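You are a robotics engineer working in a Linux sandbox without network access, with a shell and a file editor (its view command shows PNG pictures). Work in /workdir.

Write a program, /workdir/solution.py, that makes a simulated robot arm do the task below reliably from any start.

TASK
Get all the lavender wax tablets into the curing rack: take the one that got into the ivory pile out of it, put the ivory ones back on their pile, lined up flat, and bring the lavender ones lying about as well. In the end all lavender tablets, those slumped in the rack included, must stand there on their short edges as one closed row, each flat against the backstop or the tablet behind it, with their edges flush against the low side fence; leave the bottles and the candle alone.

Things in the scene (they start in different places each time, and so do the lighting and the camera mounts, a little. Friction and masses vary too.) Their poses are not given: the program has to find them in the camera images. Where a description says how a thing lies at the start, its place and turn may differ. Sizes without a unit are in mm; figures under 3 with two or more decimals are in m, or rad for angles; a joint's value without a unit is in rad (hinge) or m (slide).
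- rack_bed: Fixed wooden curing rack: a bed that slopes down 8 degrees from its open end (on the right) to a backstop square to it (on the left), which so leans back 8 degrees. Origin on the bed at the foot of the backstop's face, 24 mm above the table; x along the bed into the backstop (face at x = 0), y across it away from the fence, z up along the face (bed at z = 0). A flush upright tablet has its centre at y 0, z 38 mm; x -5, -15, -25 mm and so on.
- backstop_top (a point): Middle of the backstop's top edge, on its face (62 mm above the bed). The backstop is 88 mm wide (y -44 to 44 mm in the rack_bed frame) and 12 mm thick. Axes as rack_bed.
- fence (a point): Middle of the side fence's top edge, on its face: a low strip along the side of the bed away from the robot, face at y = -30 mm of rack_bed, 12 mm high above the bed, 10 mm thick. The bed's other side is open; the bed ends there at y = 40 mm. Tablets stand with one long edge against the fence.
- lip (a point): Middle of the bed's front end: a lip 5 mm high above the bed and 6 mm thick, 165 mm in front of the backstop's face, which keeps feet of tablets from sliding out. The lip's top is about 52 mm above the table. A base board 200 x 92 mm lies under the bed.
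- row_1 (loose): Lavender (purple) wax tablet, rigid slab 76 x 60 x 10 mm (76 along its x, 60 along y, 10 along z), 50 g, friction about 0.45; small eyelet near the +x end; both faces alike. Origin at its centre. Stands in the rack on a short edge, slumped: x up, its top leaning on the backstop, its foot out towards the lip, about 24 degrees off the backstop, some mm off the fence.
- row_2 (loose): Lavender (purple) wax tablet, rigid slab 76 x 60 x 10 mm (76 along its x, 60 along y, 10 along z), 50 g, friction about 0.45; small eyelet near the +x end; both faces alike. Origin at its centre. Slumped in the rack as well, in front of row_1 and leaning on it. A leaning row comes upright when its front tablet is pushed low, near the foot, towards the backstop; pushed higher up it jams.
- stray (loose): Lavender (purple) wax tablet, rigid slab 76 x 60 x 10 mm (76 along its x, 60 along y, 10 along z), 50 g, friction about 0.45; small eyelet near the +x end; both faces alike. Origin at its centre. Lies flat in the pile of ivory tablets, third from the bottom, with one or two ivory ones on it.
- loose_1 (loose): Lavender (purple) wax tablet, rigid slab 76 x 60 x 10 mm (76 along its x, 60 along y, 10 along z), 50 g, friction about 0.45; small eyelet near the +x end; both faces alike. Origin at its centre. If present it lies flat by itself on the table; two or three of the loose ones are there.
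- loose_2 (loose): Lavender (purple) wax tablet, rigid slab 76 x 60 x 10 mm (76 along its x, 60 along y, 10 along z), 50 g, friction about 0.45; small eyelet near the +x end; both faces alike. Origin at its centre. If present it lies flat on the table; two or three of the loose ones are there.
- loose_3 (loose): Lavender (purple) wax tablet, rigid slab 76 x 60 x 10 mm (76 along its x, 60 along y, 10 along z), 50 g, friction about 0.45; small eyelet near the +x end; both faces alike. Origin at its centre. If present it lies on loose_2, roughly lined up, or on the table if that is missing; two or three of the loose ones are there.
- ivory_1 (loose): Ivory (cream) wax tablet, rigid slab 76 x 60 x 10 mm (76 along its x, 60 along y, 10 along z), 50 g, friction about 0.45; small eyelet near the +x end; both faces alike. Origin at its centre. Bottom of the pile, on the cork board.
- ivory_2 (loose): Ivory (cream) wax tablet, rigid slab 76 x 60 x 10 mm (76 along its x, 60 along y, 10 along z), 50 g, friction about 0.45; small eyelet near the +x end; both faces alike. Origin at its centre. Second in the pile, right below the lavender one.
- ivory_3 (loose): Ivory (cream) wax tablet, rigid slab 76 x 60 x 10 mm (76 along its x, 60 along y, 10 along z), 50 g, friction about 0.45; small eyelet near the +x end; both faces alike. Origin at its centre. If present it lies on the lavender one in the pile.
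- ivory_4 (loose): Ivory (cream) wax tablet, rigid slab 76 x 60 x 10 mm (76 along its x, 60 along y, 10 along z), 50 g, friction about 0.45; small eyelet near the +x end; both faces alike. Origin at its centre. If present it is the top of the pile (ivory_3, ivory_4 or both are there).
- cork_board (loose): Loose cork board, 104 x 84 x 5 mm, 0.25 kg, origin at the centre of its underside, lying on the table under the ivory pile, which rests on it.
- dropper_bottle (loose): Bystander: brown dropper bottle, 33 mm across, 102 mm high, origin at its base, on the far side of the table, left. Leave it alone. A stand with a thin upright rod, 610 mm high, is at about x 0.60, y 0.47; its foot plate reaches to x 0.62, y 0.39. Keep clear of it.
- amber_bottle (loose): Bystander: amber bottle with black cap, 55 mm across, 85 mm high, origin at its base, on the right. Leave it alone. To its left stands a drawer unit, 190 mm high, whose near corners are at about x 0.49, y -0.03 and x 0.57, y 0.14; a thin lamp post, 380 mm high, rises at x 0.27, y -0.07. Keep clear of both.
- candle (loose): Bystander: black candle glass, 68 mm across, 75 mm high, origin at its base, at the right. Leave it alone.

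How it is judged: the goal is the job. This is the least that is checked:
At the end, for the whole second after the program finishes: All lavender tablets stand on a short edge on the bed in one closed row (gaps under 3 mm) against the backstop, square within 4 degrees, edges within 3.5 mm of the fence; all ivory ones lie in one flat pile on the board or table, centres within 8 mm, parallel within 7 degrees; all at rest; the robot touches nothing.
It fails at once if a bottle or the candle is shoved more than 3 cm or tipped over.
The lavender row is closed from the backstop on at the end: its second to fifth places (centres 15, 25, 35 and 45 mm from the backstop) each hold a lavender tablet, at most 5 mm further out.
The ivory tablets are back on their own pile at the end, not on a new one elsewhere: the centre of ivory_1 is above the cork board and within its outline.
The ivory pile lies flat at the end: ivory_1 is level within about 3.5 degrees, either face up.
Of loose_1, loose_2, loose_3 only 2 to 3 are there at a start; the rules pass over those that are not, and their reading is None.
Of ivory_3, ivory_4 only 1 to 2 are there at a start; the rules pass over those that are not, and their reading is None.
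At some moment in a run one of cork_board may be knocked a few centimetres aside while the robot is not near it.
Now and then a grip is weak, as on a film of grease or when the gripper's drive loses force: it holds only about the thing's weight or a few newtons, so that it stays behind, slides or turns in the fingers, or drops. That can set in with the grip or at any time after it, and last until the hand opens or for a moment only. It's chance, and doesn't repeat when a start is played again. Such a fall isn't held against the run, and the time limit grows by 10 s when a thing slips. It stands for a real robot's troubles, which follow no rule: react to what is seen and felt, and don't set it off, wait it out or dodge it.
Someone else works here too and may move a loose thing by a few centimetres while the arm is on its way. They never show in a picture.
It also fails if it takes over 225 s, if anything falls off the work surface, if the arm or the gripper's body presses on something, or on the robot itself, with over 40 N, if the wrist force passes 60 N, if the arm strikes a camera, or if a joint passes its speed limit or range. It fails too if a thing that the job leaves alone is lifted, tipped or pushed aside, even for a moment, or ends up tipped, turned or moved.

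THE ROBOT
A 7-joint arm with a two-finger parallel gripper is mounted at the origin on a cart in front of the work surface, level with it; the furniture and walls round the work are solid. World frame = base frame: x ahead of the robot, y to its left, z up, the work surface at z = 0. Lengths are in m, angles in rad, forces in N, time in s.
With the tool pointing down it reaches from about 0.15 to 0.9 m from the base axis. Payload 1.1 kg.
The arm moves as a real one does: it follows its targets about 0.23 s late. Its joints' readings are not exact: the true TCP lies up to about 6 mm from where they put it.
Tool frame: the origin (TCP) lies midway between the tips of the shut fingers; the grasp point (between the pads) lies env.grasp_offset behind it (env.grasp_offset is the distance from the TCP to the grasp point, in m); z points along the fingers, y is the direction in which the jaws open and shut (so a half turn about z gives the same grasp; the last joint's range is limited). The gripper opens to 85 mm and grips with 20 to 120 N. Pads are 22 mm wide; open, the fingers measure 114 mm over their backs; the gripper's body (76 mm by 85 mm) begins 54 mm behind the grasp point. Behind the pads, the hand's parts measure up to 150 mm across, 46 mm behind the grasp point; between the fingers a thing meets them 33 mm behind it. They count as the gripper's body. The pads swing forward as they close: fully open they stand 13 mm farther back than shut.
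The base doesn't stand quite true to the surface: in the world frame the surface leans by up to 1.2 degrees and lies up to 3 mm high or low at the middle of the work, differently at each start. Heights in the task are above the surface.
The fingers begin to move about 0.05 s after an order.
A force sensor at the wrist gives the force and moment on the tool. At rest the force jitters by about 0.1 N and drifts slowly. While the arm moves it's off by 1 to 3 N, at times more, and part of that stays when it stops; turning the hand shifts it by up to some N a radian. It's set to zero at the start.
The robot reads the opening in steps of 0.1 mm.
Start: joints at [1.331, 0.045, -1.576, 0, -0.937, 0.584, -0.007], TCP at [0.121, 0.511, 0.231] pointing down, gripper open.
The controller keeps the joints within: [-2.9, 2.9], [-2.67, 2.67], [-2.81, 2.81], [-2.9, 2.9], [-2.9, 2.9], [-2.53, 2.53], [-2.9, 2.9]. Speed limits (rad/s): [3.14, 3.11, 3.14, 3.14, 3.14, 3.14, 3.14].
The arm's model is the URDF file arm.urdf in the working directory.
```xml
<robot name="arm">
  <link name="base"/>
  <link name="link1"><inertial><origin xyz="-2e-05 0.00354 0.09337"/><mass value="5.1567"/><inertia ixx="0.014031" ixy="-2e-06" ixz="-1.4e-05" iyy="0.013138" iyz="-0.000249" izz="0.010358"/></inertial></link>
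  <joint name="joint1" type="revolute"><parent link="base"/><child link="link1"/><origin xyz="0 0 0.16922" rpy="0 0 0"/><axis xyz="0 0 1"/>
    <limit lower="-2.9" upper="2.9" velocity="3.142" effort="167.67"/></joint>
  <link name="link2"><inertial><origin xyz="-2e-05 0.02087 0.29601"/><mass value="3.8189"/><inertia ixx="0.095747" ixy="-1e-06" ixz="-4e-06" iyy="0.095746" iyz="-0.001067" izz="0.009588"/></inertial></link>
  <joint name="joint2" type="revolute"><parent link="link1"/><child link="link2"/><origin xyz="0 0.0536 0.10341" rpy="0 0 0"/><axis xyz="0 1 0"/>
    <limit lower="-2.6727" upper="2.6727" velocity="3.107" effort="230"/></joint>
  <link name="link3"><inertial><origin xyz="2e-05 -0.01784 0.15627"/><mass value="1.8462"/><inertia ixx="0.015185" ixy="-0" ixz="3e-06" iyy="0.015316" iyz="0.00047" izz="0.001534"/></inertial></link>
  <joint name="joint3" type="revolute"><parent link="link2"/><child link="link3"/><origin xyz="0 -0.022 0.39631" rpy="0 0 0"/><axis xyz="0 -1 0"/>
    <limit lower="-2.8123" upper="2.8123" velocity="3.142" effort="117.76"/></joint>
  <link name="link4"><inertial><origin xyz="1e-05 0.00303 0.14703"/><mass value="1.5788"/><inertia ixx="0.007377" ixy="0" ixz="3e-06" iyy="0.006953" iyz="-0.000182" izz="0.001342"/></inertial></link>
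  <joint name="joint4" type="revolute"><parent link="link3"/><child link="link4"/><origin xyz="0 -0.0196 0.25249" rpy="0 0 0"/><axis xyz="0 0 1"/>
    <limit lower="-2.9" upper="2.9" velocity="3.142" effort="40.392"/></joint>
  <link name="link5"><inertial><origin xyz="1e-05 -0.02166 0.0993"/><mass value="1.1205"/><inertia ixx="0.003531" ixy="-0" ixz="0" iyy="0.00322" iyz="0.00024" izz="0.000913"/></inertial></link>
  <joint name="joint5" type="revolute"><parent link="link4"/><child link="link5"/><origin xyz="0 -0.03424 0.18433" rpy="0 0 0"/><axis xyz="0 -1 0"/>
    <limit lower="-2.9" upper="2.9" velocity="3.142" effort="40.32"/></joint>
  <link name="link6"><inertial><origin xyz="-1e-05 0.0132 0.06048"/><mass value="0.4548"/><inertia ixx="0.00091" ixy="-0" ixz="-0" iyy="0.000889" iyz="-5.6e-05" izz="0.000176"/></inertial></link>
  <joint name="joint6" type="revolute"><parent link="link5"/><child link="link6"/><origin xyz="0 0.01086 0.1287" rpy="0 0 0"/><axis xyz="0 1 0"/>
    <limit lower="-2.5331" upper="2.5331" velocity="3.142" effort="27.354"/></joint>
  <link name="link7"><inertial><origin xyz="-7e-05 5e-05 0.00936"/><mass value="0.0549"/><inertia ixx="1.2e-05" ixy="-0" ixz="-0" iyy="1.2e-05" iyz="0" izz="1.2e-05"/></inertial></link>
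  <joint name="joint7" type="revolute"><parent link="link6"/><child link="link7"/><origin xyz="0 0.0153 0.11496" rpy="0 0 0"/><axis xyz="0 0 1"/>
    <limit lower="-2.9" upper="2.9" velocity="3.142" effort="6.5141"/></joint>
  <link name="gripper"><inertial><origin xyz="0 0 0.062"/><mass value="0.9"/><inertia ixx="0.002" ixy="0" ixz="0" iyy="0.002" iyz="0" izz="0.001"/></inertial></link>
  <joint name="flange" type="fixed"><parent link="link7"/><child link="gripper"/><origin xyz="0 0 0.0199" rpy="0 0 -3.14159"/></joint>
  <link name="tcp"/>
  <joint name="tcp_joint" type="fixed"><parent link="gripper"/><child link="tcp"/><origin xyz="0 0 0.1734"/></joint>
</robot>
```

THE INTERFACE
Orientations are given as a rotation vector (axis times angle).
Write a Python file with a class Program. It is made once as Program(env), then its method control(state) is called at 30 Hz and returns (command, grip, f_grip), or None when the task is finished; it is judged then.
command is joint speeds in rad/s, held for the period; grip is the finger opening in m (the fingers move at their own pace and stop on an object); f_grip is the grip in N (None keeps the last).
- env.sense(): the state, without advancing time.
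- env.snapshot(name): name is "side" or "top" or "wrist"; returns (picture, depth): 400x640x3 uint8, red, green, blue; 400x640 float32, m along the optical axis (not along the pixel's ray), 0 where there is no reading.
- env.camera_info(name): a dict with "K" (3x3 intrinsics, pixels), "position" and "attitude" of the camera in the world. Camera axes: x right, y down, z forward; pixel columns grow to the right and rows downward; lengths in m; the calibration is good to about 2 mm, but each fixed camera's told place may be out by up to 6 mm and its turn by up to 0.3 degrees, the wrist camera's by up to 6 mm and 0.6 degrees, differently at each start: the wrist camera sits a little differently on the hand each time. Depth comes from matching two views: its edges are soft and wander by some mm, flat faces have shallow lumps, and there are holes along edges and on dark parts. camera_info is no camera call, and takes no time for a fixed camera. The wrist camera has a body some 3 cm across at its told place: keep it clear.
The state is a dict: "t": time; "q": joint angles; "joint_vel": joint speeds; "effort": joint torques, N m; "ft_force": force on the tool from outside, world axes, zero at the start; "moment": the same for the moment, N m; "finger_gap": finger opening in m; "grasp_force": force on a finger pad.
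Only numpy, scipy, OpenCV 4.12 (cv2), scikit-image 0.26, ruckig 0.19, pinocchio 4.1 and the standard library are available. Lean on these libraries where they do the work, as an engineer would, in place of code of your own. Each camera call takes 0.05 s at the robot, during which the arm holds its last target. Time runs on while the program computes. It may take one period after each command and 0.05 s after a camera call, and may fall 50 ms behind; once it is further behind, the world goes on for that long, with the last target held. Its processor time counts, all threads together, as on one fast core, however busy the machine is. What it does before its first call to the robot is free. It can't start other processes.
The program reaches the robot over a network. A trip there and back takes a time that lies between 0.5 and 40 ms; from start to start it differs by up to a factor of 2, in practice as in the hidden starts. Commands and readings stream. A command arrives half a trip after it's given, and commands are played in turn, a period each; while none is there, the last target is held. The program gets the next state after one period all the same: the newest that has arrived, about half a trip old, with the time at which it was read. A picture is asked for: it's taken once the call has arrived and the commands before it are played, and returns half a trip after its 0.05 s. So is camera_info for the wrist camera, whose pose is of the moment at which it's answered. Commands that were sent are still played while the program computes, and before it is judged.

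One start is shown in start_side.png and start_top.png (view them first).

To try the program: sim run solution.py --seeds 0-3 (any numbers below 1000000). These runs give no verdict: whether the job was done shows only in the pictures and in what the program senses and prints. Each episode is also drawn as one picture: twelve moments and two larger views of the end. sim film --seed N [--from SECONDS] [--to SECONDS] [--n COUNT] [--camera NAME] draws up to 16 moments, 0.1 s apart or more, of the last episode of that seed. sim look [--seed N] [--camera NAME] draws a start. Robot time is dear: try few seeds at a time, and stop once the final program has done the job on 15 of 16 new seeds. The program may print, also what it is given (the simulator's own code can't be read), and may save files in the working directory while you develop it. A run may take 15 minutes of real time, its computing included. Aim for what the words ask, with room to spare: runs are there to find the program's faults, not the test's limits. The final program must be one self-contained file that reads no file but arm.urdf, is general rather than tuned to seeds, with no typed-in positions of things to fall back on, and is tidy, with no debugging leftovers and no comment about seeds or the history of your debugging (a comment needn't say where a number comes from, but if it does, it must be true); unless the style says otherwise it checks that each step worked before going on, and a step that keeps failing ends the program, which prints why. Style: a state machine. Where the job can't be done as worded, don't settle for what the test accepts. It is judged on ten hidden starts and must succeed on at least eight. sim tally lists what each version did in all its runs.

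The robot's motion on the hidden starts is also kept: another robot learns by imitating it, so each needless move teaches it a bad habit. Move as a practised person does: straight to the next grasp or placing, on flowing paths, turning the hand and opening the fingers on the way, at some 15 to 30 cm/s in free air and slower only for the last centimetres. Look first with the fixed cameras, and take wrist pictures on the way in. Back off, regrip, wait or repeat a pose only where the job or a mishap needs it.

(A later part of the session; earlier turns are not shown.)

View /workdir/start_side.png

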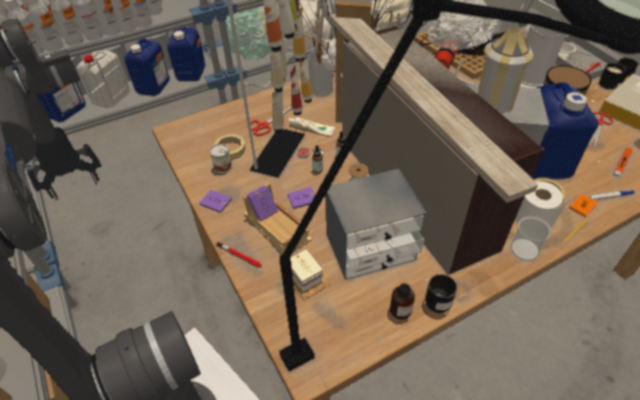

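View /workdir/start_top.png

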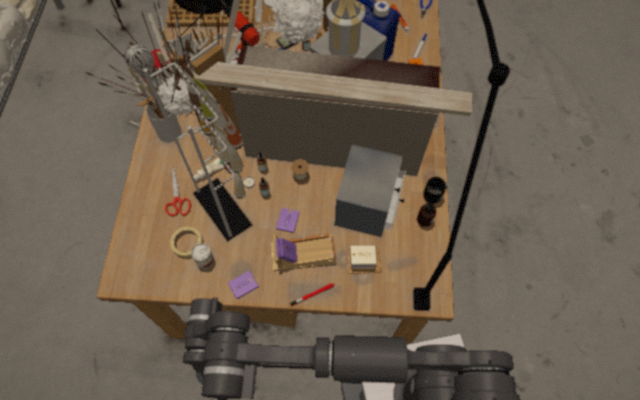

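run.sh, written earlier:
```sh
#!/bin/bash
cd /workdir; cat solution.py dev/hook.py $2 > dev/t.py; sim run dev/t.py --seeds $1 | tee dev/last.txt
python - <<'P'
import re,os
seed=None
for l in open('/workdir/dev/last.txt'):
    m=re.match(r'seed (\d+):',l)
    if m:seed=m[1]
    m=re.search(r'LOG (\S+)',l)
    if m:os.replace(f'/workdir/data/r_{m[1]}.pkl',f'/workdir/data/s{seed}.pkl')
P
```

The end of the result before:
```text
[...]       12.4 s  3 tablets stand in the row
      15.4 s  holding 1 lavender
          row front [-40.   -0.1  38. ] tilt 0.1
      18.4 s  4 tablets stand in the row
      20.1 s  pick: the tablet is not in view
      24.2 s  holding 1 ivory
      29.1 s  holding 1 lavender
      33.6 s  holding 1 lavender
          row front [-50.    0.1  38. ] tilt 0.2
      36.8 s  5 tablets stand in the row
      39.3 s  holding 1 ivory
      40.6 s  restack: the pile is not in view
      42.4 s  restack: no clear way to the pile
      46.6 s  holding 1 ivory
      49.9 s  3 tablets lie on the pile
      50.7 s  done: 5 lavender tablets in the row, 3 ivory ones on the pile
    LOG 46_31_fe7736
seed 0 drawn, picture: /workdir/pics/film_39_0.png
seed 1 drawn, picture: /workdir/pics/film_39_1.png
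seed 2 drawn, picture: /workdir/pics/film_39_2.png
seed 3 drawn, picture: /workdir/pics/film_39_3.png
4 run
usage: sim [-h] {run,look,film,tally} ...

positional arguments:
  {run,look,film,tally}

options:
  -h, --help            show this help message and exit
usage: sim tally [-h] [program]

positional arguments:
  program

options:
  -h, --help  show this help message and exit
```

```bash
cd /workdir && dev/run.sh 1 && sim tally | tail -3
```

```text
seed 1: ran (42.23 s, 0.53 s of it while the program computed)
  peaks (forces smoothed over 0.04 s; joint_speed as a share of its limit): {'wrist_N': 24.33, 'joint_speed': 0.6}; upsets: ['cork_board knocked at 34.0 s']
  printed:
          row front [-20.5   0.3  38. ] tilt 0.2
       6.8 s  2 tablets stand in the row
       9.7 s  holding 1 lavender
      10.3 s  stand: the tablet slipped out of the hand
      12.5 s  holding 1 lavender
      13.1 s  stand: the tablet slipped out of the hand
      15.3 s  holding 1 lavender
          row front [-30.    0.1  38. ] tilt 0.1
      18.3 s  3 tablets stand in the row
      21.1 s  holding 1 lavender
          row front [-39.9   0.4  38. ] tilt 0.2
      24.0 s  4 tablets stand in the row
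      26.6 s  holding 2 ivory
      31.8 s  holding 1 lavender
          row front [-49.9   0.2  38. ] tilt 0.1
      34.6 s  5 tablets stand in the row
      37.4 s  holding 2 ivory
      39.8 s  4 tablets lie on the pile
      40.8 s  done: 5 lavender tablets in the row, 4 ivory ones on the pile
    LOG 45_35_549f28
seed 1 drawn, picture: /workdir/pics/film_40_1.png
1 run
version 8, dev/t.py: 4 runs, on seeds 0-3; peak wrist force 28 N, highest fall 4 mm, largest shift of a thing to be left alone 34 mm
version 9, dev/t.py: 1 runs, on seeds 1; peak wrist force 24 N, highest fall 0 mm, largest shift of a thing to be left alone 34 mm
The program as it stands hasn't run.
```

```bash
cd /workdir && nproc && cat > dev/one.sh <<'E'
#!/bin/bash
cd /workdir; s=$1; (cat solution.py dev/hook.py $2; echo "# $s") > dev/t_$s.py; sim run dev/t_$s.py --seeds $s > dev/last_$s.txt 2>&1
tag=$(grep -o 'LOG .*' dev/last_$s.txt | cut -d' ' -f2); [ -n "$tag" ] && rm -rf data/s$s && mv data/r_$tag data/s$s
(grep -v '^1 run\|LOG\|printed:' dev/last_$s.txt; sim tally | grep "t_$s.py" | tail -1) > dev/out_$s.txt; rm dev/t_$s.py
E
cat > dev/many.sh <<'E'
#!/bin/bash
cd /workdir; X=$1; shift; [ "$X" = - ] && X=""
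printf '%s\n' "$@" | xargs -P 2 -I{} dev/one.sh {} $X
for s in "$@"; do cat dev/out_$s.txt; done
E
chmod +x dev/*.sh; df -h /workdir | tail -1; dev/many.sh - 10 11 12 13
```

```text
4
/dev/vda        252G  3.6G   78G   5% /
seed 10: ran (43.68 s, 0.5 s of it while the program computed)
  peaks (forces smoothed over 0.04 s; joint_speed as a share of its limit): {'wrist_N': 23.46, 'joint_speed': 0.61}
          row front [-20.8   0.1  38. ] tilt 0.7
       6.9 s  2 tablets stand in the row
      10.5 s  holding 1 lavender
          row front [-30.1   0.3  38. ] tilt 0.1
      13.6 s  3 tablets stand in the row
      16.1 s  holding 1 lavender
      20.1 s  holding 1 lavender
          row front [-38.3  -0.4  38. ] tilt 0.3
      23.0 s  4 tablets stand in the row
      25.7 s  holding 2 ivory
      30.4 s  holding 1 lavender
          row front [-49.8   0.4  38.1] tilt 0.3
      33.3 s  5 tablets stand in the row
      36.4 s  holding 2 ivory
      37.9 s  restack: the pile is not in view
      41.2 s  4 tablets lie on the pile
      42.1 s  done: 5 lavender tablets in the row, 4 ivory ones on the pile
seed 10 drawn, picture: /workdir/pics/film_42_10.png
version 10, dev/t_10.py: 1 runs, on seeds 10; peak wrist force 24 N, highest fall 0 mm, largest shift of a thing to be left alone 0 mm
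seed 11: ran (45.73 s, 0.75 s of it while the program computed)
  peaks (forces smoothed over 0.04 s; joint_speed as a share of its limit): {'wrist_N': 25.08, 'joint_speed': 0.66}; upsets: ['cork_board knocked at 34.7 s']
          row front [-20.3   0.3  38. ] tilt 0.5
       6.8 s  2 tablets stand in the row
      10.1 s  holding 1 lavender
          row front [-30.8   0.   38. ] tilt 0.2
      13.1 s  3 tablets stand in the row
      13.1 s  pick: no clear grasp
      17.5 s  holding 1 lavender
          row front [-40.    0.9  38. ] tilt 0.3
      20.3 s  4 tablets stand in the row
      22.0 s  pick: the tablet lies elsewhere
      23.7 s  holding 1 ivory
      28.5 s  holding 1 lavender
      33.5 s  holding 1 lavender
          row front [-49.6   0.9  38. ] tilt 0.1
      36.6 s  5 tablets stand in the row
      36.6 s  pick: no clear grasp
      40.9 s  holding 1 ivory
      43.4 s  3 tablets lie on the pile
      44.3 s  done: 5 lavender tablets in the row, 3 ivory ones on the pile
seed 11 drawn, picture: /workdir/pics/film_41_11.png
version 11, dev/t_11.py: 1 runs, on seeds 11; peak wrist force 25 N, highest fall 3 mm, largest shift of a thing to be left alone 24 mm
seed 12: ran (50.37 s, 0.97 s of it while the program computed)
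  peaks (forces smoothed over 0.04 s; joint_speed as a share of its limit): {'wrist_N': 29.41, 'joint_speed': 0.59}; upsets: ['cork_board knocked at 9.0 s']
          row front [-20.    0.3  38. ] tilt 0.0
       6.8 s  2 tablets stand in the row
       9.9 s  holding 1 lavender
          row front [-30.1   0.2  38. ] tilt 0.2
      13.1 s  3 tablets stand in the row
      16.3 s  holding 1 lavender
          row front [-40.1   0.4  38. ] tilt 0.0
      19.3 s  4 tablets stand in the row
      22.4 s  holding 1 lavender
          row front [-50.4   1.4  38. ] tilt 0.3
      25.2 s  5 tablets stand in the row
      28.5 s  holding 1 ivory
      33.6 s  holding 1 lavender
      39.2 s  holding 1 lavender
          row front [-61.2   1.2  38.3] tilt 1.8
      42.4 s  6 tablets stand in the row
      45.4 s  holding 1 ivory
      47.9 s  3 tablets lie on the pile
      48.8 s  done: 6 lavender tablets in the row, 3 ivory ones on the pile
seed 12 drawn, picture: /workdir/pics/film_43_12.png
version 12, dev/t_12.py: 1 runs, on seeds 12; peak wrist force 29 N, highest fall 2 mm, largest shift of a thing to be left alone 11 mm
seed 13: ran (38.7 s, 0.64 s of it while the program computed)
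  peaks (forces smoothed over 0.04 s; joint_speed as a share of its limit): {'wrist_N': 22.49, 'joint_speed': 0.62}
          row front [-20.4   0.2  38. ] tilt 0.7
       7.0 s  2 tablets stand in the row
      10.3 s  holding 1 lavender
          row front [-30.1   0.2  38. ] tilt 0.2
      13.6 s  3 tablets stand in the row
      16.6 s  holding 1 lavender
          row front [-39.9   0.3  38. ] tilt 0.1
      19.7 s  4 tablets stand in the row
      22.3 s  holding 1 ivory
      27.5 s  holding 1 lavender
          row front [-50.4   0.2  38. ] tilt 0.2
      30.4 s  5 tablets stand in the row
      33.7 s  holding 1 ivory
      36.4 s  3 tablets lie on the pile
      37.2 s  done: 5 lavender tablets in the row, 3 ivory ones on the pile
seed 13 drawn, picture: /workdir/pics/film_44_13.png
version 13, dev/t_13.py: 1 runs, on seeds 13; peak wrist force 22 N, highest fall 3 mm, largest shift of a thing to be left alone 1 mm
```

View /workdir/pics/film_41_11.png

```bash
cd /workdir && cat dev/rb.py; python dev/sm.py 11
```

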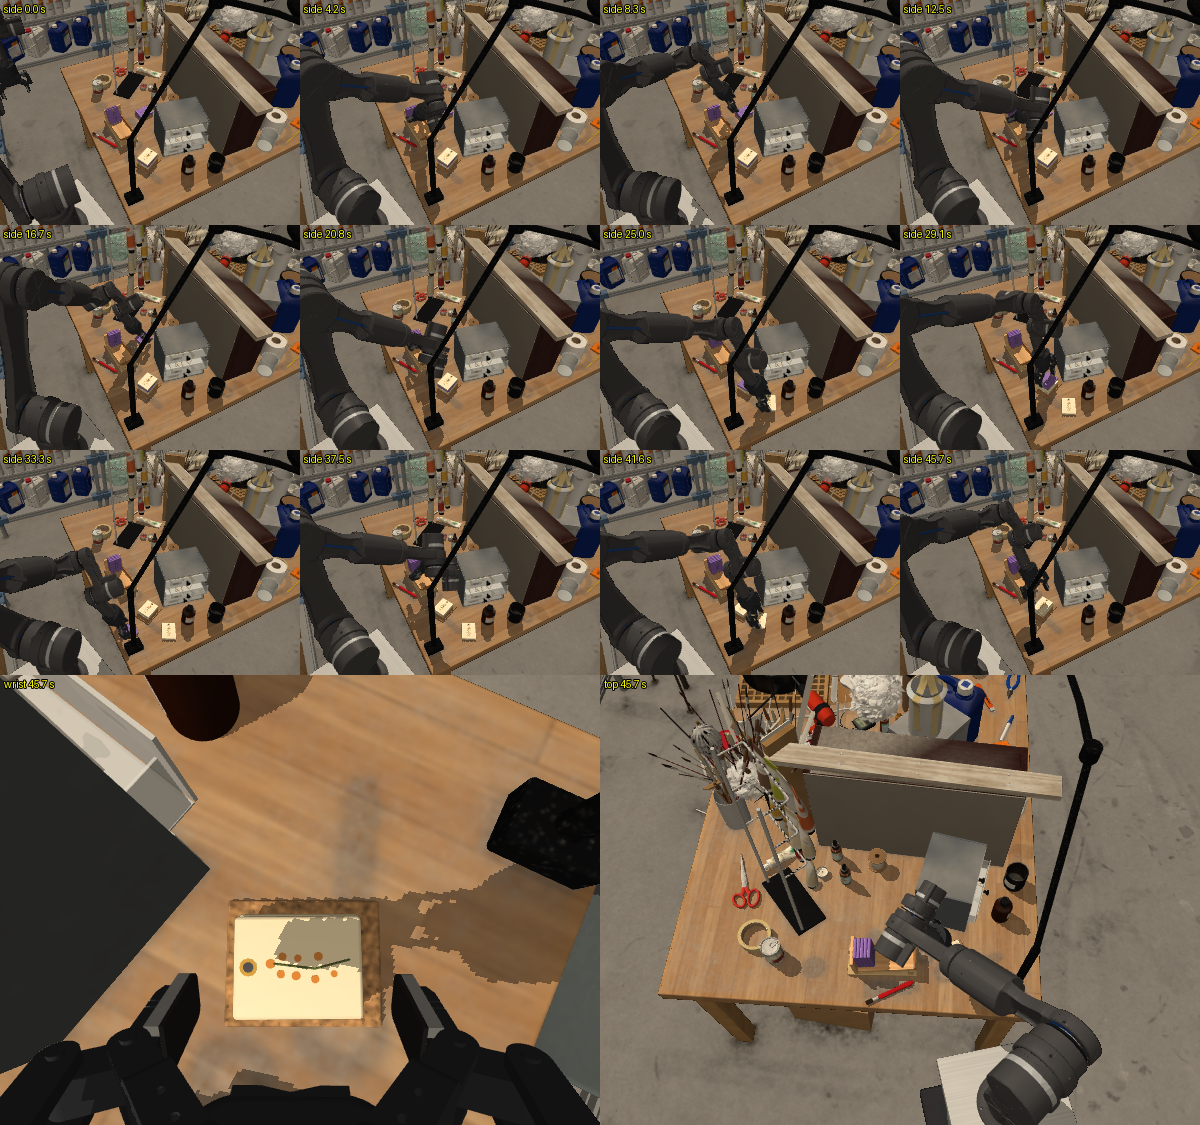

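```text
from lg import *
import off,time
def rebuild(k,t):
    d,arm=load(k);p=[p for p in d['pics'] if p['t']<=t][-1];l=[l for l in d['log'] if l['t']<=t][-1]
    pr=S.Program(off.Env(0));pr.arm=arm;pr.q=l['qc'].copy();pr.state=l;sc=pr.scene=S.Scene(p['rack']);sc.row=p['row'];sc.standing=p['standing'];sc.relief=p['relief']
    sc.stacks=[S.Stack(f,lav,h,seen) for f,lav,h,seen in p['stacks']];sc.pile=sc.stacks[0];sc.pile.base=.005;pr.grip=l['grip']
    return pr,d
def why(p,T,h):
    ob=p.scene.obstacles();c=S.apply(T,h[:,:3]);d,dr=ob.distance(c);j=(d-h[:,3]).argmin();r=p.arm.posture(T,ob)
    return round((d-h[:,3])[j]*1000),h[j],c[j]-dr[j]*d[j],r and (r[0].round(2),round(r[1]*1000))
if __name__=='__main__':
    p,d=rebuild(sys.argv[1],float(sys.argv[2]));ob=p.scene.obstacles();print(len(p.scene.standing))
    for s in p.scene.stacks:
        print(off.desc(s.face),s.lavender,s.layers)
        if len(sys.argv)>3 and s is p.scene.stacks[int(sys.argv[3])]:
          for lean in list(S.RACK_LEANS)+[0,.22]:
            for turn in (0,np.pi):
                g=S.Grasp(turn,lean,1);print('  ',round(np.degrees(lean)),round(turn),*why(p,g.tcp(s.face),S.hand_balls(g.opening)))
            print('      place',*why(p,p.stand_pose(g.load(True)),S.hand_balls(.072)))
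    sc=p.scene;im=cv2.resize(cm(np.nan_to_num(sc.relief),-.005,.04,np.isfinite(sc.relief))[::-1,::-1],None,fx=4,fy=4,interpolation=0);im2=im*0;P=sc.standing;P=P[np.argsort(P[:,2])];P=P[P[:,2]<.6]
    for (x,y,z,_),c in zip(P,cm(P[:,2:3],0,.6)[:,0]):cv2.circle(im2,(int((.75-y)*800),int((.85-x)*800)),2,c.tolist(),-1)
    for st in sc.stacks:
        c=S.apply(st.face,np.array([[-.038,-.03,0],[.038,-.03,0],[.038,.03,0],[-.038,.03,0]]))
        for i in(im,im2):cv2.polylines(i,[np.int32(np.c_[.75-c[:,1],.85-c[:,0]]*800)],1,(255,255,255))
    cv2.imwrite('pics/a.png',np.hstack([im,im2]))
seed 11
    0.3 upright_row  4.8s len 0.57 direct 0.45 zmax 0.23 vmax 0.29 cpu   78ms Fmax 22.3 at 4.6 [ -7. -18.  11.] grip 0
    5.1 flush_row   1.6s len 0.05 direct 0.03 zmax 0.04 vmax 0.14 cpu    4ms Fmax  5.2 at 6.6 [-4.  2.  3.] grip 0
    6.7 check_row   0.1s len 0.00 direct 0.00 zmax 0.03 vmax 0.00 cpu    0ms Fmax  8.4 at 6.7 [-7.  2.  5.] grip 0
    6.8 pick        3.3s len 0.29 direct 0.15 zmax 0.09 vmax 0.24 cpu  189ms Fmax  7.9 at 6.8 [-6.  2.  4.] grip 0
   10.1 stand       2.9s len 0.26 direct 0.17 zmax 0.09 vmax 0.19 cpu  129ms Fmax 13.4 at 12.8 [ -5. -11.   5.] grip 38
   13.0 check_row   0.1s len 0.00 direct 0.00 zmax 0.05 vmax 0.00 cpu    0ms Fmax  0.2 at 13.0 [ 0.  0. -0.] grip 0
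   13.1 search      1.6s len 0.13 direct 0.12 zmax 0.11 vmax 0.20 cpu  292ms Fmax  4.4 at 14.1 [-3.  1.  3.] grip 0
   14.7 pick        2.8s len 0.19 direct 0.16 zmax 0.11 vmax 0.23 cpu  409ms Fmax  6.7 at 17.5 [2. 1. 6.] grip 0
   17.5 stand       2.7s len 0.27 direct 0.17 zmax 0.10 vmax 0.28 cpu  198ms Fmax 18.4 at 20.1 [ -7. -14.   9.] grip 38
   20.2 check_row   0.1s len 0.00 direct 0.00 zmax 0.05 vmax 0.00 cpu    0ms Fmax  0.7 at 20.2 [ 0. -1.  0.] grip 0
   20.3 pick        1.7s len 0.24 direct 0.23 zmax 0.08 vmax 0.28 cpu  280ms Fmax  3.5 at 21.8 [-3. -2.  0.] grip 0
   22.0 pick        1.8s len 0.11 direct 0.07 zmax 0.07 vmax 0.15 cpu  260ms Fmax 26.0 at 23.7 [-4.  8. 24.] grip 0
   23.7 lay_aside   2.4s len 0.19 direct 0.14 zmax 0.06 vmax 0.28 cpu  142ms Fmax 19.7 at 23.7 [-3.  6. 19.] grip 36
   26.1 pick        2.4s len 0.28 direct 0.14 zmax 0.10 vmax 0.28 cpu  424ms Fmax 26.4 at 28.5 [-4.  6. 26.] grip 0
   28.5 lay_aside   2.5s len 0.19 direct 0.13 zmax 0.04 vmax 0.28 cpu  348ms Fmax 25.9 at 28.8 [-4.  6. 25.] grip 37
   31.0 pick        2.5s len 0.10 direct 0.01 zmax 0.03 vmax 0.17 cpu  419ms Fmax 23.1 at 33.4 [-6.  3. 22.] grip 0
   33.5 stand       3.1s len 0.39 direct 0.32 zmax 0.08 vmax 0.29 cpu  154ms Fmax 22.4 at 36.4 [-10. -17.  10.] grip 35
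   36.5 check_row   0.1s len 0.00 direct 0.00 zmax 0.05 vmax 0.00 cpu    0ms Fmax  0.5 at 36.6 [-0. -0. -0.] grip 0
   36.6 search      2.2s len 0.31 direct 0.28 zmax 0.14 vmax 0.28 cpu  210ms Fmax  2.9 at 38.1 [-0.  0. -3.] grip 0
   38.8 pick        2.1s len 0.22 direct 0.21 zmax 0.14 vmax 0.28 cpu  534ms Fmax 23.0 at 40.9 [-5.  6. 22.] grip 0
   40.9 restack     2.5s len 0.27 direct 0.16 zmax 0.08 vmax 0.29 cpu  100ms Fmax 16.0 at 40.9 [-3.  4. 15.] grip 37
   43.4 finish      0.9s len 0.05 direct 0.05 zmax 0.06 vmax 0.17 cpu   91ms Fmax  2.9 at 43.9 [-3.  1. -1.] grip 0
```

```bash
cd /workdir && cat > dev/q.py <<'E'
from rb import *
k,t,i=sys.argv[1],float(sys.argv[2]),int(sys.argv[3])
p,d=rebuild(k,t);sc=p.scene;sc.row_closed=True;sc.row=int(sys.argv[4]) if len(sys.argv)>4 else sc.row
for s in sc.stacks:print(off.desc(s.face),s.lavender,s.layers,s.seen)
p.leave_rack([-0.009, 0, 0.006], [-0.021, 0, 0.015], [-0.034, 0, 0.028])
st=sc.stacks[i];ob=sc.obstacles();p.stray_in_pile=False
for c,g,q in p.grasps(st,1,ob):
    goal=g.tcp(st.face);back=S.way_back(goal,st.face[:3,2])
    t0=time.process_time();path=p.route([S.shifted(goal,d*back) for d in (0.1,0.06,0.025,0)],q,ob,g.opening)
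    print(round(c,2),g,q.round(2),path is not None,round(time.process_time()-t0,2))
print(p.q.round(2))
E
OMP_NUM_THREADS=1 python dev/q.py 11 13.15 1;OMP_NUM_THREADS=1 python dev/q.py 11 36.65 1
```

```text
(0.412,0.024,0.043,10) False 4 -inf
(0.608,0.253,-0.002,177) True 1 11.8167
[ 0.02  0.14 -2.17  1.02 -0.68  0.25  1.12]
(0.433,0.024,0.018,12) False 2 29.5667
(0.513,0.023,0.035,-80) False 1 22.8167
(0.430,-0.108,0.001,-132) False 1 27.6083
[ 0.02  0.17 -2.32  1.38 -0.03  0.98  0.79]
```

```bash
cd /workdir && cat > dev/tb.py <<'E'
from lg import *
for k in sys.argv[1:]:
  d,arm=load(k);print('seed',k)
  for p in d['pics']:
    v=S.View(p['img'],p['dep'],p['K'],p['cam'],p['tcp']);v.level();t=p['tcp'][:3,3]
    print(f"{p['t']:.1f} {p['name']:10s} tcp {t.round(3)} table at tcp {1000*(v.table@[t[0],t[1],1]):.1f} slope {np.degrees(v.table[:2]).round(1)}")
E
OMP_NUM_THREADS=1 python dev/tb.py 11; python dev/lg.py 11 25 26.3 w 2
```

```text
seed 11
1.9 upright_row tcp [0.375 0.303 0.147] table at tcp -9.2 slope [-0.6 -0.1]
2.2 upright_row tcp [0.43  0.259 0.128] table at tcp -7.9 slope [ 1.1 -0.2]
2.5 upright_row tcp [0.453 0.246 0.079] table at tcp -9.2 slope [-0.6  0.3]
6.8 check_row  tcp [0.481 0.317 0.029] table at tcp -9.3 slope [-0.6  0.2]
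8.0 pick       tcp [0.53  0.259 0.079] table at tcp -8.6 slope [-0.5  0.2]
8.5 pick       tcp [0.586 0.26  0.094] table at tcp -9.6 slope [-0.3  0.2]
8.7 pick       tcp [0.603 0.261 0.066] table at tcp -6.4 slope [0.8 1.3]
9.4 pick       tcp [0.622 0.259 0.004] table at tcp -10.0 slope [-0.4  0.1]
10.9 stand      tcp [0.566 0.249 0.063] table at tcp -8.8 slope [-0.4  0.1]
11.4 stand      tcp [0.492 0.264 0.094] table at tcp -8.9 slope [-0.6  0.2]
11.8 stand      tcp [0.458 0.278 0.083] table at tcp -9.4 slope [-0.5  0.7]
13.1 check_row  tcp [0.464 0.299 0.046] table at tcp -8.5 slope [0.  0.9]
14.7 search     tcp [0.519 0.215 0.11 ] table at tcp -8.1 slope [ 0.1 -0.1]
15.3 pick       tcp [0.544 0.23  0.102] table at tcp -8.4 slope [ 0.  -0.1]
15.7 pick       tcp [0.591 0.26  0.084] table at tcp -9.1 slope [-0.1 -0. ]
15.9 pick       tcp [0.603 0.262 0.047] table at tcp -10.9 slope [-0.2  0. ]
16.5 pick       tcp [ 0.621  0.261 -0.007] table at tcp -9.1 slope [-0.2  0. ]
18.2 stand      tcp [0.575 0.253 0.06 ] table at tcp -8.8 slope [-0.3 -0. ]
18.7 stand      tcp [0.491 0.261 0.103] table at tcp -8.7 slope [-0.6  0.1]
19.1 stand      tcp [0.463 0.271 0.086] table at tcp -9.6 slope [-0.8  0.3]
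20.3 check_row  tcp [0.462 0.291 0.05 ] table at tcp -6.7 slope [ 1.  -0.5]
21.5 pick       tcp [0.413 0.162 0.078] table at tcp -8.8 slope [-0.4 -0.4]
21.8 pick       tcp [0.413 0.108 0.074] table at tcp -8.6 slope [-0.2 -0.4]
22.6 pick       tcp [0.404 0.049 0.064] table at tcp -8.6 slope [ 0.6 -0.3]
22.8 pick       tcp [0.423 0.033 0.073] table at tcp -9.0 slope [0.8 0. ]
23.5 pick       tcp [0.433 0.019 0.026] table at tcp -8.9 slope [0.8 0.1]
24.4 lay_aside  tcp [ 0.422 -0.012  0.055] table at tcp -8.8 slope [0.8 0.3]
24.7 lay_aside  tcp [ 0.424 -0.08   0.047] table at tcp -8.5 slope [0.7 0.7]
26.1 lay_aside  tcp [ 0.435 -0.114 -0.   ] table at tcp -8.4 slope [0.7 0.8]
27.1 pick       tcp [ 0.41  -0.031  0.064] table at tcp -7.4 slope [0.7 0.5]
27.4 pick       tcp [0.426 0.028 0.102] table at tcp -8.8 slope [0.8 0.1]
27.6 pick       tcp [0.433 0.032 0.077] table at tcp -8.7 slope [0.8 0.1]
28.3 pick       tcp [0.434 0.022 0.013] table at tcp -8.4 slope [0.8 0.1]
29.3 lay_aside  tcp [0.397 0.018 0.043] table at tcp -8.4 slope [ 0.8 -0.1]
29.6 lay_aside  tcp [0.328 0.011 0.039] table at tcp -8.3 slope [ 0.7 -0.3]
31.0 lay_aside  tcp [ 0.302  0.004 -0.004] table at tcp -7.7 slope [ 1.1 -0.6]
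31.5 pick       tcp [0.298 0.002 0.003] table at tcp -8.0 slope [ 1.  -0.4]
32.4 pick       tcp [0.311 0.029 0.025] table at tcp -7.8 slope [ 0.1 -0.2]
33.1 pick       tcp [ 0.311  0.006 -0.004] table at tcp -7.7 slope [-0.3  0. ]
34.6 stand      tcp [0.334 0.173 0.056] table at tcp -8.1 slope [-0.4 -0.2]
35.0 stand      tcp [0.389 0.244 0.078] table at tcp -8.6 slope [-0.8  0.1]
35.3 stand      tcp [0.431 0.271 0.072] table at tcp -8.9 slope [-0.6  1.1]
36.6 check_row  tcp [0.46  0.283 0.051] table at tcp -4.8 slope [ 1.1 -5.4]
38.8 search     tcp [0.462 0.021 0.144] table at tcp -9.1 slope [ 0.  -0.4]
39.6 pick       tcp [ 0.447 -0.029  0.104] table at tcp -8.8 slope [-0.1 -0.3]
39.8 pick       tcp [ 0.437 -0.073  0.068] table at tcp -8.6 slope [-0.1 -0.1]
40.0 pick       tcp [ 0.431 -0.102  0.047] table at tcp -8.6 slope [-0.2  0.1]
40.6 pick       tcp [ 0.437 -0.116 -0.009] table at tcp -8.4 slope [-0.2  0.3]
41.8 restack    tcp [ 0.423 -0.011  0.057] table at tcp -8.9 slope [-0.3  0.2]
42.1 restack    tcp [0.425 0.049 0.077] table at tcp -9.3 slope [-0.2  0.3]
42.3 restack    tcp [0.426 0.054 0.066] table at tcp -9.2 slope [-0.2  0.3]
43.4 restack    tcp [0.425 0.039 0.016] table at tcp -9.0 slope [-0.2  0.4]
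44.3 finish     tcp [0.423 0.052 0.063] table at tcp -9.2 slope [-0.2  0.3]
25.02 lay_aside [ 433.8 -113.6    7.4] [ 433.7 -112.8   17. ] [ 0.4  0.5 -0.3] 73.9 42.0 1ms
25.09 lay_aside [ 434.1 -113.9    5.5] [ 434.3 -112.9   12.4] [ 0.2 -0.4 -1.2] 73.9 42.0 0ms
25.16 lay_aside [ 434.2 -114.     4.1] [ 434.6 -113.     9.1] [ 0.2 -0.1 -0.6] 73.9 42.0 0ms
25.23 lay_aside [ 434.4 -114.1    3. ] [ 434.9 -113.1    6.8] [ 0.1 -0.  -0.1] 73.9 42.0 0ms
25.29 lay_aside [ 434.4 -114.2    2.2] [ 435.1 -113.4    5.3] [-0.4 -0.4 -0.5] 73.9 42.0 0ms
25.36 lay_aside [ 434.5 -114.2    1.4] [ 435.3 -113.6    4.2] [-0.7 -0.4 -0.5] 73.9 42.0 0ms
25.43 lay_aside [ 434.5 -114.3    0.7] [ 435.3 -113.8    3.3] [-0.2 -0.4 -0.4] 73.9 42.0 0ms
25.49 lay_aside [ 434.5 -114.3    0.1] [ 435.4 -113.9    2.5] [-0.4 -0.2 -0.2] 73.9 42.0 0ms
25.56 lay_aside [ 434.5 -114.3   -0.4] [ 435.4 -114.1    1.8] [-0.5 -0.1  0.2] 73.9 42.0 0ms
25.62 lay_aside [ 434.5 -114.3   -0.6] [ 435.4 -114.1    1. ] [ 0.2  0.5 -0.3] 73.9 42.0 1ms
25.69 lay_aside [ 434.5 -114.3   -0.7] [ 435.3 -114.2    0.5] [0.  0.6 0.4] 73.9 42.0 0ms
25.76 lay_aside [ 434.5 -114.3   -0.7] [ 435.2 -114.2    0.1] [0.1 0.4 0.3] 73.9 42.0 0ms
25.82 lay_aside [ 434.5 -114.3   -0.7] [ 435.2 -114.3   -0.1] [-0.   0.2  0.6] 73.9 42.0 0ms
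25.89 lay_aside [ 434.5 -114.3   -0.7] [ 435.2 -114.3   -0.1] [0.  0.3 0.3] 73.9 42.0 0ms
25.96 lay_aside [ 434.5 -114.3   -0.7] [ 435.3 -114.3   -0.1] [-0.   0.2  0.4] 73.9 42.0 0ms
26.02 lay_aside [ 434.5 -114.3   -0.7] [ 435.3 -114.3   -0.1] [0.4 0.4 1.1] 79.6 0.0 0ms
26.09 pick      [ 434.5 -114.3   -0.7] [ 435.3 -114.3   -0.1] [-0.1  0.5  1.1] 84.8 0.0 424ms
26.30 pick      [ 434.4 -114.2   -0.2] [ 435.3 -114.3   -0.1] [0.1 0.2 0.9] 85.0 0.0 0ms
```

```bash
cd /workdir && PYTHONPATH=dev python - <<'P'
from ed import Ed
e=Ed()
e.rep('''        for tolerance in (0.012, 0.005, 0.003):
            near = points[np.abs(self.height(points)) < tolerance]
            if len(near) < 150:
                return
            self.table = np.linalg.lstsq(np.column_stack([near[:, :2], np.ones(len(near))]), near[:, 2], rcond=None)[0]
''','''        for tolerance in (0.02, 0.008, 0.004, 0.003):
            near = points[np.abs(self.height(points)) < tolerance]
            if len(near) < 150:
                return
            self.table_centre = near.mean(0)
            self.table = np.linalg.lstsq(np.column_stack([near[:, :2], np.ones(len(near))]), near[:, 2], rcond=None)[0]
''')
e.rep('''        self.table = np.zeros(3)
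''','''        self.table, self.table_centre = np.zeros(3), None
''')
e.rep('''info["K"], self.arm.base @ pose(info["position"], info["attitude"]), self.tcp())''','''info["K"], self.world @ pose(info["position"], info["attitude"]), self.tcp())''')
e.rep('''        tcp = self.arm.tcp(before["q"] + share * (after["q"] - before["q"]))
        view = View(picture, depth, self.wrist_lens, tcp @ self.mount, tcp)
        view.level()
        return view
''','''
        def posed():
            tcp = self.arm.tcp(before["q"] + share * (after["q"] - before["q"]))
            view = View(picture, depth, self.wrist_lens, tcp @ self.mount, tcp)
            view.level()
            return view

        view = posed()
        if self.arm.base is self.world and view.table_centre is not None:
            # The first sight of the table gives its height as the arm's own joint readings have it.
            self.arm.base = shifted(self.world, -view.table_centre[2] * UP)
            view = posed()
        return view
''')
e.rep('''        self.arm.base = np.eye(4)
        picture''','''        self.arm.base = self.world = np.eye(4)
        picture''')
e.rep('''        self.arm.base = inv(pose_from_axes(offset * UP, np.array([1.0, 0, 0]), np.array([-slope_x, -slope_y, 1])))
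''','''        table = pose_from_axes(offset * UP, np.array([1.0, 0, 0]), np.array([-slope_x, -slope_y, 1]))
        self.arm.base = self.world = inv(table)
''')
e.rep('''        self.scene = self.mount = self.wrist_lens = None
''','''        self.world = np.eye(4)      # the world frame in the table frame
        self.scene = self.mount = self.wrist_lens = None
''')
e.rep('''    def lay(self, support, posture, obstacles, sight=None):
        """Carry the load to support(), set it down there and let go; False if there is no clear way.

        sight(view, last) may correct the support from the pictures on the way.
        """''','''    def lay(self, support, posture, obstacles, sight, on_pile):
        """Carry the load to support(), set it down there and let go; False if there is no clear way.

        sight(view, last) corrects the support from the pictures on the way.
        """''')
e.rep('''            if sight:
                sight(view, last)
''','''            sight(view, last)
''')
e.rep('''at(0, -0.0007)][not sight:]
        path = self.route(approach, self.arm''','''at(0, -0.0007)]
        path = self.route(approach[0 if on_pile else 1:], self.arm''')
e.rep('''(0.1, 0.06, 0.04) if sight else (0.1, 0.04), -UP, [(0.0025, CREEP_SPEED)])''','''(0.1, 0.06, 0.04) if on_pile else (0.1, 0.04), -UP,
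                               [(0.0025, CREEP_SPEED)])''')
e.rep('''        for support, posture in islice(self.table_places(load, obstacles), 6):
            if (yield from self.lay(lambda: support, posture, obstacles)):''','''
        def sight(view, _):
            support[2, 3] = np.clip(support[2, 3] - view.height(support[:3, 3]), -0.006, 0.006)

        for support, posture in islice(self.table_places(load, obstacles), 6):
            if (yield from self.lay(lambda: support, posture, obstacles, sight, on_pile=False)):''')
e.rep('''posture, obstacles, sight)):
                break''','''posture, obstacles, sight, on_pile=True)):
                break''')
e.save()
P
OMP_NUM_THREADS=1 python dev/tb.py 10 12 13 | awk 'NR%3==1'; python dev/lg.py 10 36.4 38 p
```

View /workdir/pics/a.png

```text
seed 10
2.6 upright_row tcp [0.519 0.279 0.087] table at tcp 0.1 slope [-0.6 -0.2]
8.9 pick       tcp [0.445 0.47  0.088] table at tcp -0.6 slope [-1.   0.3]
11.6 stand      tcp [0.425 0.373 0.058] table at tcp 1.7 slope [-0.4  0.3]
13.6 check_row  tcp [0.527 0.337 0.056] table at tcp -0.5 slope [-0.7 -0.2]
15.2 pick       tcp [0.662 0.244 0.056] table at tcp -2.1 slope [-0.3  0.1]
18.1 lay_aside  tcp [ 0.658  0.248 -0.002] table at tcp -1.9 slope [-0.4  0.2]
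20.8 stand      tcp [0.62  0.259 0.072] table at tcp -0.1 slope [-0.6  0.9]
23.0 check_row  tcp [0.525 0.326 0.054] table at tcp -0.9 slope [-0.8 -0.3]
24.8 pick       tcp [0.418 0.052 0.106] table at tcp 3.0 slope [-0.3  0.2]
26.7 lay_aside  tcp [ 0.39  -0.071  0.05 ] table at tcp 3.4 slope [-0.2  0.1]
29.3 pick       tcp [0.402 0.069 0.115] table at tcp 2.2 slope [-0.5  0.3]
31.4 stand      tcp [0.448 0.168 0.091] table at tcp 2.1 slope [-0.3  0.1]
33.3 check_row  tcp [0.524 0.316 0.058] table at tcp -0.4 slope [-0.7 -0.2]
35.5 pick       tcp [ 0.394 -0.053  0.037] table at tcp 3.3 slope [-0.2  0.1]
37.6 restack    tcp [0.418 0.049 0.096] table at tcp 3.0 slope [-0.3  0.2]
39.4 restack    tcp [0.384 0.086 0.13 ] table at tcp 3.3 slope [-0.4  0.2]
41.2 restack    tcp [0.424 0.052 0.028] table at tcp 3.0 slope [-0.4  0.3]
1.8 upright_row tcp [0.342 0.299 0.114] table at tcp -3.8 slope [-0.2 -0.2]
6.8 check_row  tcp [0.476 0.265 0.034] table at tcp -4.1 slope [-0.2 -0.3]
8.9 pick       tcp [0.449 0.382 0.072] table at tcp -5.7 slope [-0.4  0.4]
11.5 stand      tcp [0.399 0.228 0.104] table at tcp -3.9 slope [0.1 0.4]
14.8 pick       tcp [0.404 0.31  0.09 ] table at tcp -3.9 slope [0.  0.4]
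16.0 pick       tcp [0.476 0.375 0.001] table at tcp -5.9 slope [-0.5  0.4]
18.1 stand      tcp [0.442 0.218 0.091] table at tcp -4.7 slope [-0.2  0.4]
20.8 pick       tcp [0.572 0.208 0.09 ] table at tcp -4.1 slope [0.1 0.4]
23.1 stand      tcp [0.561 0.195 0.069] table at tcp -3.7 slope [0.2 0.4]
25.2 check_row  tcp [0.458 0.231 0.058] table at tcp -4.7 slope [-0.7 -0.3]
27.6 pick       tcp [ 0.443 -0.084  0.095] table at tcp -2.1 slope [ 0.5 -0. ]
29.6 lay_aside  tcp [0.358 0.021 0.044] table at tcp -2.0 slope [ 0.5 -0. ]
32.5 pick       tcp [ 0.439 -0.077  0.11 ] table at tcp -2.1 slope [ 0.5 -0.1]
35.6 lay_aside  tcp [0.523 0.189 0.105] table at tcp -6.1 slope [ 0.5 -0.3]
37.9 pick       tcp [0.579 0.208 0.025] table at tcp -4.8 slope [ 0.5 -0.3]
40.0 stand      tcp [0.546 0.187 0.09 ] table at tcp -3.6 slope [0.3 0.2]
42.4 check_row  tcp [0.456 0.224 0.059] table at tcp -4.1 slope [-0.3 -0.1]
44.5 pick       tcp [0.346 0.046 0.057] table at tcp -2.0 slope [ 0.5 -0.1]
46.6 restack    tcp [ 0.435 -0.075  0.089] table at tcp -2.0 slope [ 0.5 -0.1]
48.8 finish     tcp [ 0.443 -0.084  0.068] table at tcp -2.0 slope [ 0.5 -0.1]
2.3 upright_row tcp [0.46  0.258 0.126] table at tcp -6.2 slope [-0.8 -0.1]
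8.8 pick       tcp [0.467 0.408 0.123] table at tcp -6.3 slope [-0.2 -0. ]
10.0 pick       tcp [0.46  0.494 0.009] table at tcp -6.9 slope [-0.3  0.1]
12.3 stand      tcp [0.473 0.281 0.091] table at tcp -7.1 slope [-1.  -0.1]
15.5 pick       tcp [0.461 0.455 0.093] table at tcp -6.1 slope [-0.1  0.3]
17.8 stand      tcp [0.438 0.366 0.143] table at tcp -6.6 slope [-0.6 -0.5]
19.7 check_row  tcp [0.479 0.291 0.051] table at tcp -7.9 slope [-1.1 -0. ]
21.4 pick       tcp [0.424 0.037 0.088] table at tcp -5.4 slope [ 0.1 -0.1]
23.4 lay_aside  tcp [ 0.412 -0.084  0.047] table at tcp -6.3 slope [-0.2 -0.1]
26.2 pick       tcp [0.403 0.023 0.107] table at tcp -5.2 slope [-0.1  0.3]
28.4 stand      tcp [0.451 0.12  0.079] table at tcp -5.1 slope [-0.3  0.1]
30.4 check_row  tcp [0.478 0.279 0.051] table at tcp -7.4 slope [-1.1 -0.2]
32.7 pick       tcp [ 0.424 -0.089  0.046] table at tcp -6.9 slope [-0.2 -0.2]
34.8 restack    tcp [0.42  0.018 0.086] table at tcp -5.5 slope [ 0.1 -0.1]
37.2 finish     tcp [0.423 0.028 0.067] table at tcp -5.6 slope [ 0.1 -0.1]
37.3 restack [529.9 357.1  23.5] [79.5  8.3  0.6] [] (array([  0.2,  -0. , -20.4]), 13.2)
37.6 restack [529.9 357.1  23.5] [79.5  8.3  0.6] [] (array([  0.2,   0. , -20.3]), 13.1)
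37.7 restack [529.9 357.1  23.5] [79.5  8.3  0.6] [] (array([  0.3,   0. , -20.3]), 13.0)
```

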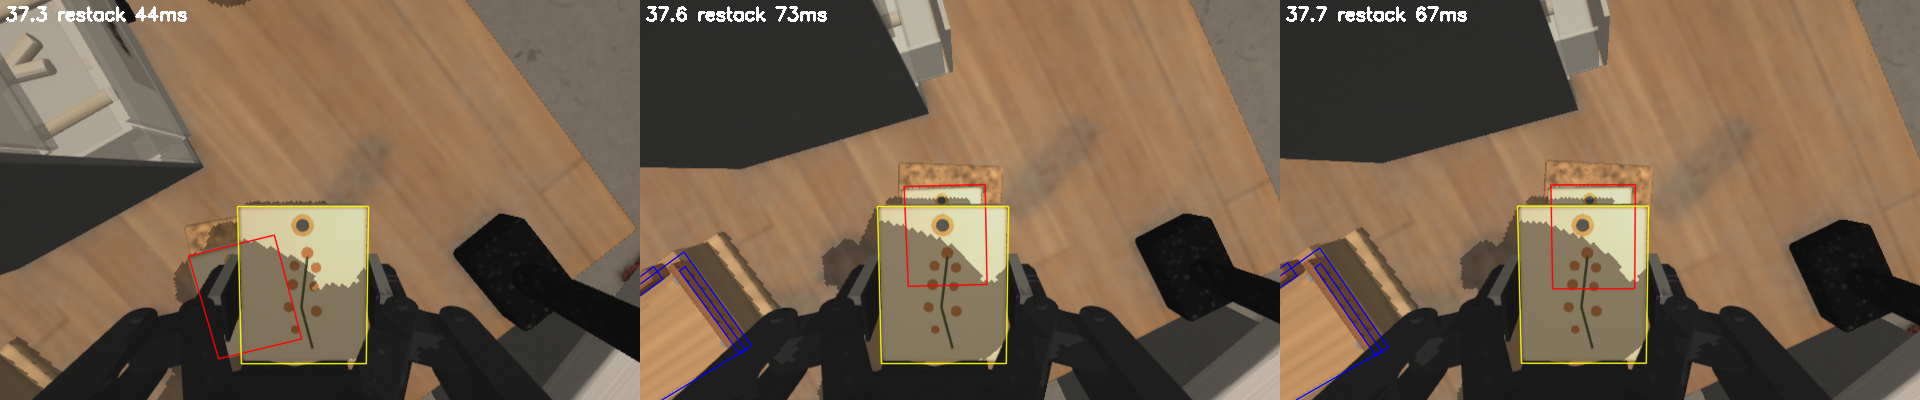

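```bash
cd /workdir && cat > dev/re.py.txt <<'E'
E
rm dev/re.py.txt; cat > dev/rbe.py <<'E'
from lg import *
def dbg(view, face, width):
    LENGTH,WIDTH,apply,inv,pose,UP=S.LENGTH,S.WIDTH,S.apply,S.inv,S.pose,S.UP
    reach = (LENGTH + WIDTH - width) / 2
    v, u = np.nonzero(view.maybe_ivory & view.valid & (cv2.inRange(view.points, face[:3, 3] - 0.07, face[:3, 3] + 0.07) > 0))
    x, y, z = apply(inv(face), view.points[v, u]).T
    near = (np.abs(x - reach + 0.005) < 0.02) & (np.abs(y) < width / 2 + 0.015) & (np.abs(z) < 0.005)
    print('near',near.sum(),end=' ')
    if near.sum() < 40: return print()
    face = face @ pose(np.median(z[near]) * UP);print('dz',np.median(z[near]).round(4),end=' ')
    near &= np.abs(z - np.median(z[near])) < 0.0015
    x, y = view.on_plane(u[near], v[near], face).T
    lanes = np.linspace(y.min() + 0.006, y.max() - 0.006, 9)
    e=[x[np.abs(y - lane) < 0.003].max(initial=0) for lane in lanes];print(np.round(np.array(e)*1000,1),end=' ')
    slope, offset = np.polyfit(lanes, e, 1)
    edge = pose([offset, 0, 0], -np.arctan(slope) * UP)
    x, y, _ = apply(inv(edge), np.column_stack([x, y, 0 * x])).T
    y = y[(x > -0.008) & (x < -0.002)]
    print(len(y),x.max().round(4),np.ptp(y).round(4) if len(y) else 0)
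for k in sys.argv[1:]:
  d,arm=load(k)
  for p in d['pics']:
    if p['name']!='restack' or p['load'] is None:continue
    v=S.View(p['img'],p['dep'],p['K'],p['cam'],p['tcp']);f=p['stacks'][0][0]
    lf=p['tcp']@p['load'];f=max([S.turned(f,a*np.pi/2) for a in range(4)],key=lambda g:g[:3,0]@lf[:3,0])
    w=S.WIDTH if abs(f[:3,0]@p['stacks'][0][0][:3,0])>.5 else S.LENGTH
    r=S.refit_by_end(v,f,w)
    print(k,round(p['t'],1),'off',(S.inv(f)@lf)[:3,3].round(3),None if r is None else ((S.inv(f)@r)[:3,3]*1000).round(1),end=' ');dbg(v,f,w)
E
OMP_NUM_THREADS=1 python dev/rbe.py 0 1 2 3 10 11 12 13
```

```text
0 59.4 off [-0.078 -0.006  0.072] [-1.2  0.2 -0.1] near 3031 dz -0.0001 [37.3 37.1 36.2 36.4 36.6 36.6 36.8 36.8 37.4] 735 0.0006 0.0577
0 59.7 off [-0.021 -0.003  0.077] [-2.6  0.9 -0.4] near 2450 dz -0.0004 [35.6 35.9 35.6 35.3 35.5 35.  35.5 35.2 34.9] 608 0.0003 0.0566
0 59.8 off [-0.005 -0.002  0.062] None near 1555 dz -0.0 [ 0.  39.1 39.1 38.5 38.5 38.6 37.9 37.9 25.7] 401 0.0106 0.0507
0 64.8 off [-0.066 -0.017  0.061] [-1.1 -0.  -0. ] near 3271 dz -0.0 [36.6 37.2 37.2 37.  36.3 36.9 37.2 37.2 36.9] 791 0.0003 0.0577
0 65.0 off [-0.018 -0.003  0.078] None near 2458 dz -0.0011 [ 0.  35.7 36.  35.9 35.7 35.3 36.6 35.5 36.1] 537 0.0107 0.0704
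0 65.2 off [-0.007  0.001  0.065] None near 1511 dz -0.0012 [23.7 36.2 36.2 36.2 36.2 36.2 36.2 35.6  0. ] 413 0.0092 0.0525
1 38.2 off [-0.012 -0.052  0.1  ] [-0.3  2.1  0. ] near 2141 dz 0.0 [37.9 37.3 37.2 37.1 37.8 37.7 38.4 38.2 37.3] 547 0.0006 0.0575
1 38.5 off [ 0.002 -0.011  0.097] [-0.3 -0.2 -0.1] near 2499 dz -0.0001 [38.1 38.3 38.1 37.9 38.  37.1 37.5 37.3 36.8] 610 0.0003 0.0577
1 38.6 off [ 0.003 -0.003  0.073] None near 2391 dz -0.0016 [ 0.  37.5 37.7 38.5 37.9 38.  38.2 37.7 38.5] 669 0.0103 0.0715
2 41.5 off [-0.086 -0.047  0.059] [-1.4 -0.2 -0.1] near 3808 dz -0.0001 [36.5 36.4 37.1 36.3 36.4 37.3 36.6 36.4 36.2] 935 0.0007 0.0583
2 42.4 off [-0.016 -0.002  0.086] [-1.3  1.5 -0.4] near 2366 dz -0.0004 [35.9 36.6 36.7 36.7 36.  36.8 36.8 36.9 37.6] 606 0.0005 0.057
2 42.5 off [-0.007  0.002  0.072] None near 1736 dz 0.0002 [ 0.  38.5 38.4 38.2 38.7 38.6 38.4 38.2 37.5] 456 0.0113 0.0501
3 40.0 off [-0.046  0.081  0.031] None near 0 
3 40.2 off [-0.021  0.038  0.042] None near 12 
3 40.3 off [-0.011  0.013  0.044] None near 19 
3 48.2 off [0.041 0.03  0.094] None near 887 dz 0.0017 [36.7 36.8 36.8 36.5 36.3 36.3 36.1 36.1  0. ] 145 0.0188 0.0177
3 48.5 off [0.01  0.005 0.082] [-2.  -1.4  1.8] near 1427 dz 0.0018 [34.2 35.6 35.6 36.  35.6 36.3 36.4 36.4 36.7] 661 0.0004 0.0585
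3 48.7 off [0.004 0.001 0.062] [-0.  -1.2  0.2] near 1953 dz 0.0002 [38.4 38.3 38.8 37.9 38.4 37.6 38.  37.9 37.1] 798 0.0004 0.0575
10 37.3 off [ 0.022 -0.049  0.066] None near 862 dz 0.0004 [36.3 36.3 36.3 36.3 36.1 36.1 36.1 35.8 35.8] 331 0.0007 0.033
10 37.6 off [-0.006 -0.003  0.088] None near 1125 dz 0.0001 [ 0.  34.4 35.4 35.5 35.1 35.2 34.8 35.  35.1] 309 0.0098 0.0471
10 37.7 off [-0.007  0.003  0.079] None near 1213 dz 0.0001 [ 0.  35.3 35.3 35.4 35.4 34.7 34.8 34.8 24.1] 267 0.0101 0.0426
10 39.4 off [-0.053 -0.     0.122] [-1.4 -0.2 -0.3] near 2021 dz -0.0003 [36.8 36.8 36.  37.6 36.7 35.9 36.7 35.9 36.7] 498 0.0009 0.0565
10 39.6 off [-0.018  0.002  0.095] [-0.1  0.5  0.1] near 2571 dz 0.0001 [37.1 37.2 38.  38.  38.1 38.1 38.2 38.2 38.3] 593 0.0003 0.0576
10 39.8 off [-0.006  0.003  0.074] None near 1531 dz -0.0001 [38.  38.6 38.4 38.3 38.2 38.1 37.9 37.8  0. ] 436 0.0104 0.0503
11 41.8 off [ 0.044 -0.014  0.051] None near 21 
11 42.1 off [-0.014  0.     0.071] [-4.4 -2.2 -0.5] near 962 dz -0.0005 [25.7 26.  25.7 25.5 25.1 25.6 25.3 25.7 25.5] 550 0.0003 0.073
11 42.3 off [-0.014  0.005  0.061] None near 1811 dz 0.0 [22.6 29.7 29.7 30.5 30.5 29.9 29.9 30.   0. ] 625 0.0086 0.0765
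12 46.3 off [-0.043 -0.048  0.065] [-1.5 -1.3  0.4] near 4219 dz 0.0004 [28.6 29.  28.7 28.4 28.3 28.4 28.4 28.2 28.2] 1029 0.0004 0.0746
12 46.6 off [-0.014 -0.005  0.079] [-0.3  1.4 -0.5] near 3495 dz -0.0005 [29.3 29.7 29.9 28.9 29.9 29.5 30.3 30.  30.2] 858 0.0004 0.0735
12 46.7 off [-0.008  0.002  0.066] [ 0.2  0.1 -0.3] near 2868 dz -0.0003 [30.3 30.3 30.3 30.2 30.2 30.1 30.1 30.  30. ] 959 -0.0 0.0728
13 34.5 off [-0.007 -0.056  0.053] None near 3614 dz 0.0002 [26.3 38.5 38.7 38.4 38.  38.  38.5 37.9 37.3] 818 0.0038 0.0609
13 34.8 off [-0.009 -0.007  0.076] [-0.4  2.8  0.8] near 1758 dz 0.0008 [37.7 37.4 37.7 37.8 36.9 37.2 37.5 37.8 38. ] 648 0.0008 0.0579
13 34.9 off [-0.006 -0.004  0.067] None near 1447 dz 0.0001 [38.6 38.6 37.3 38.  38.  37.4 38.1 38.1 26.4] 683 0.0035 0.0606
```

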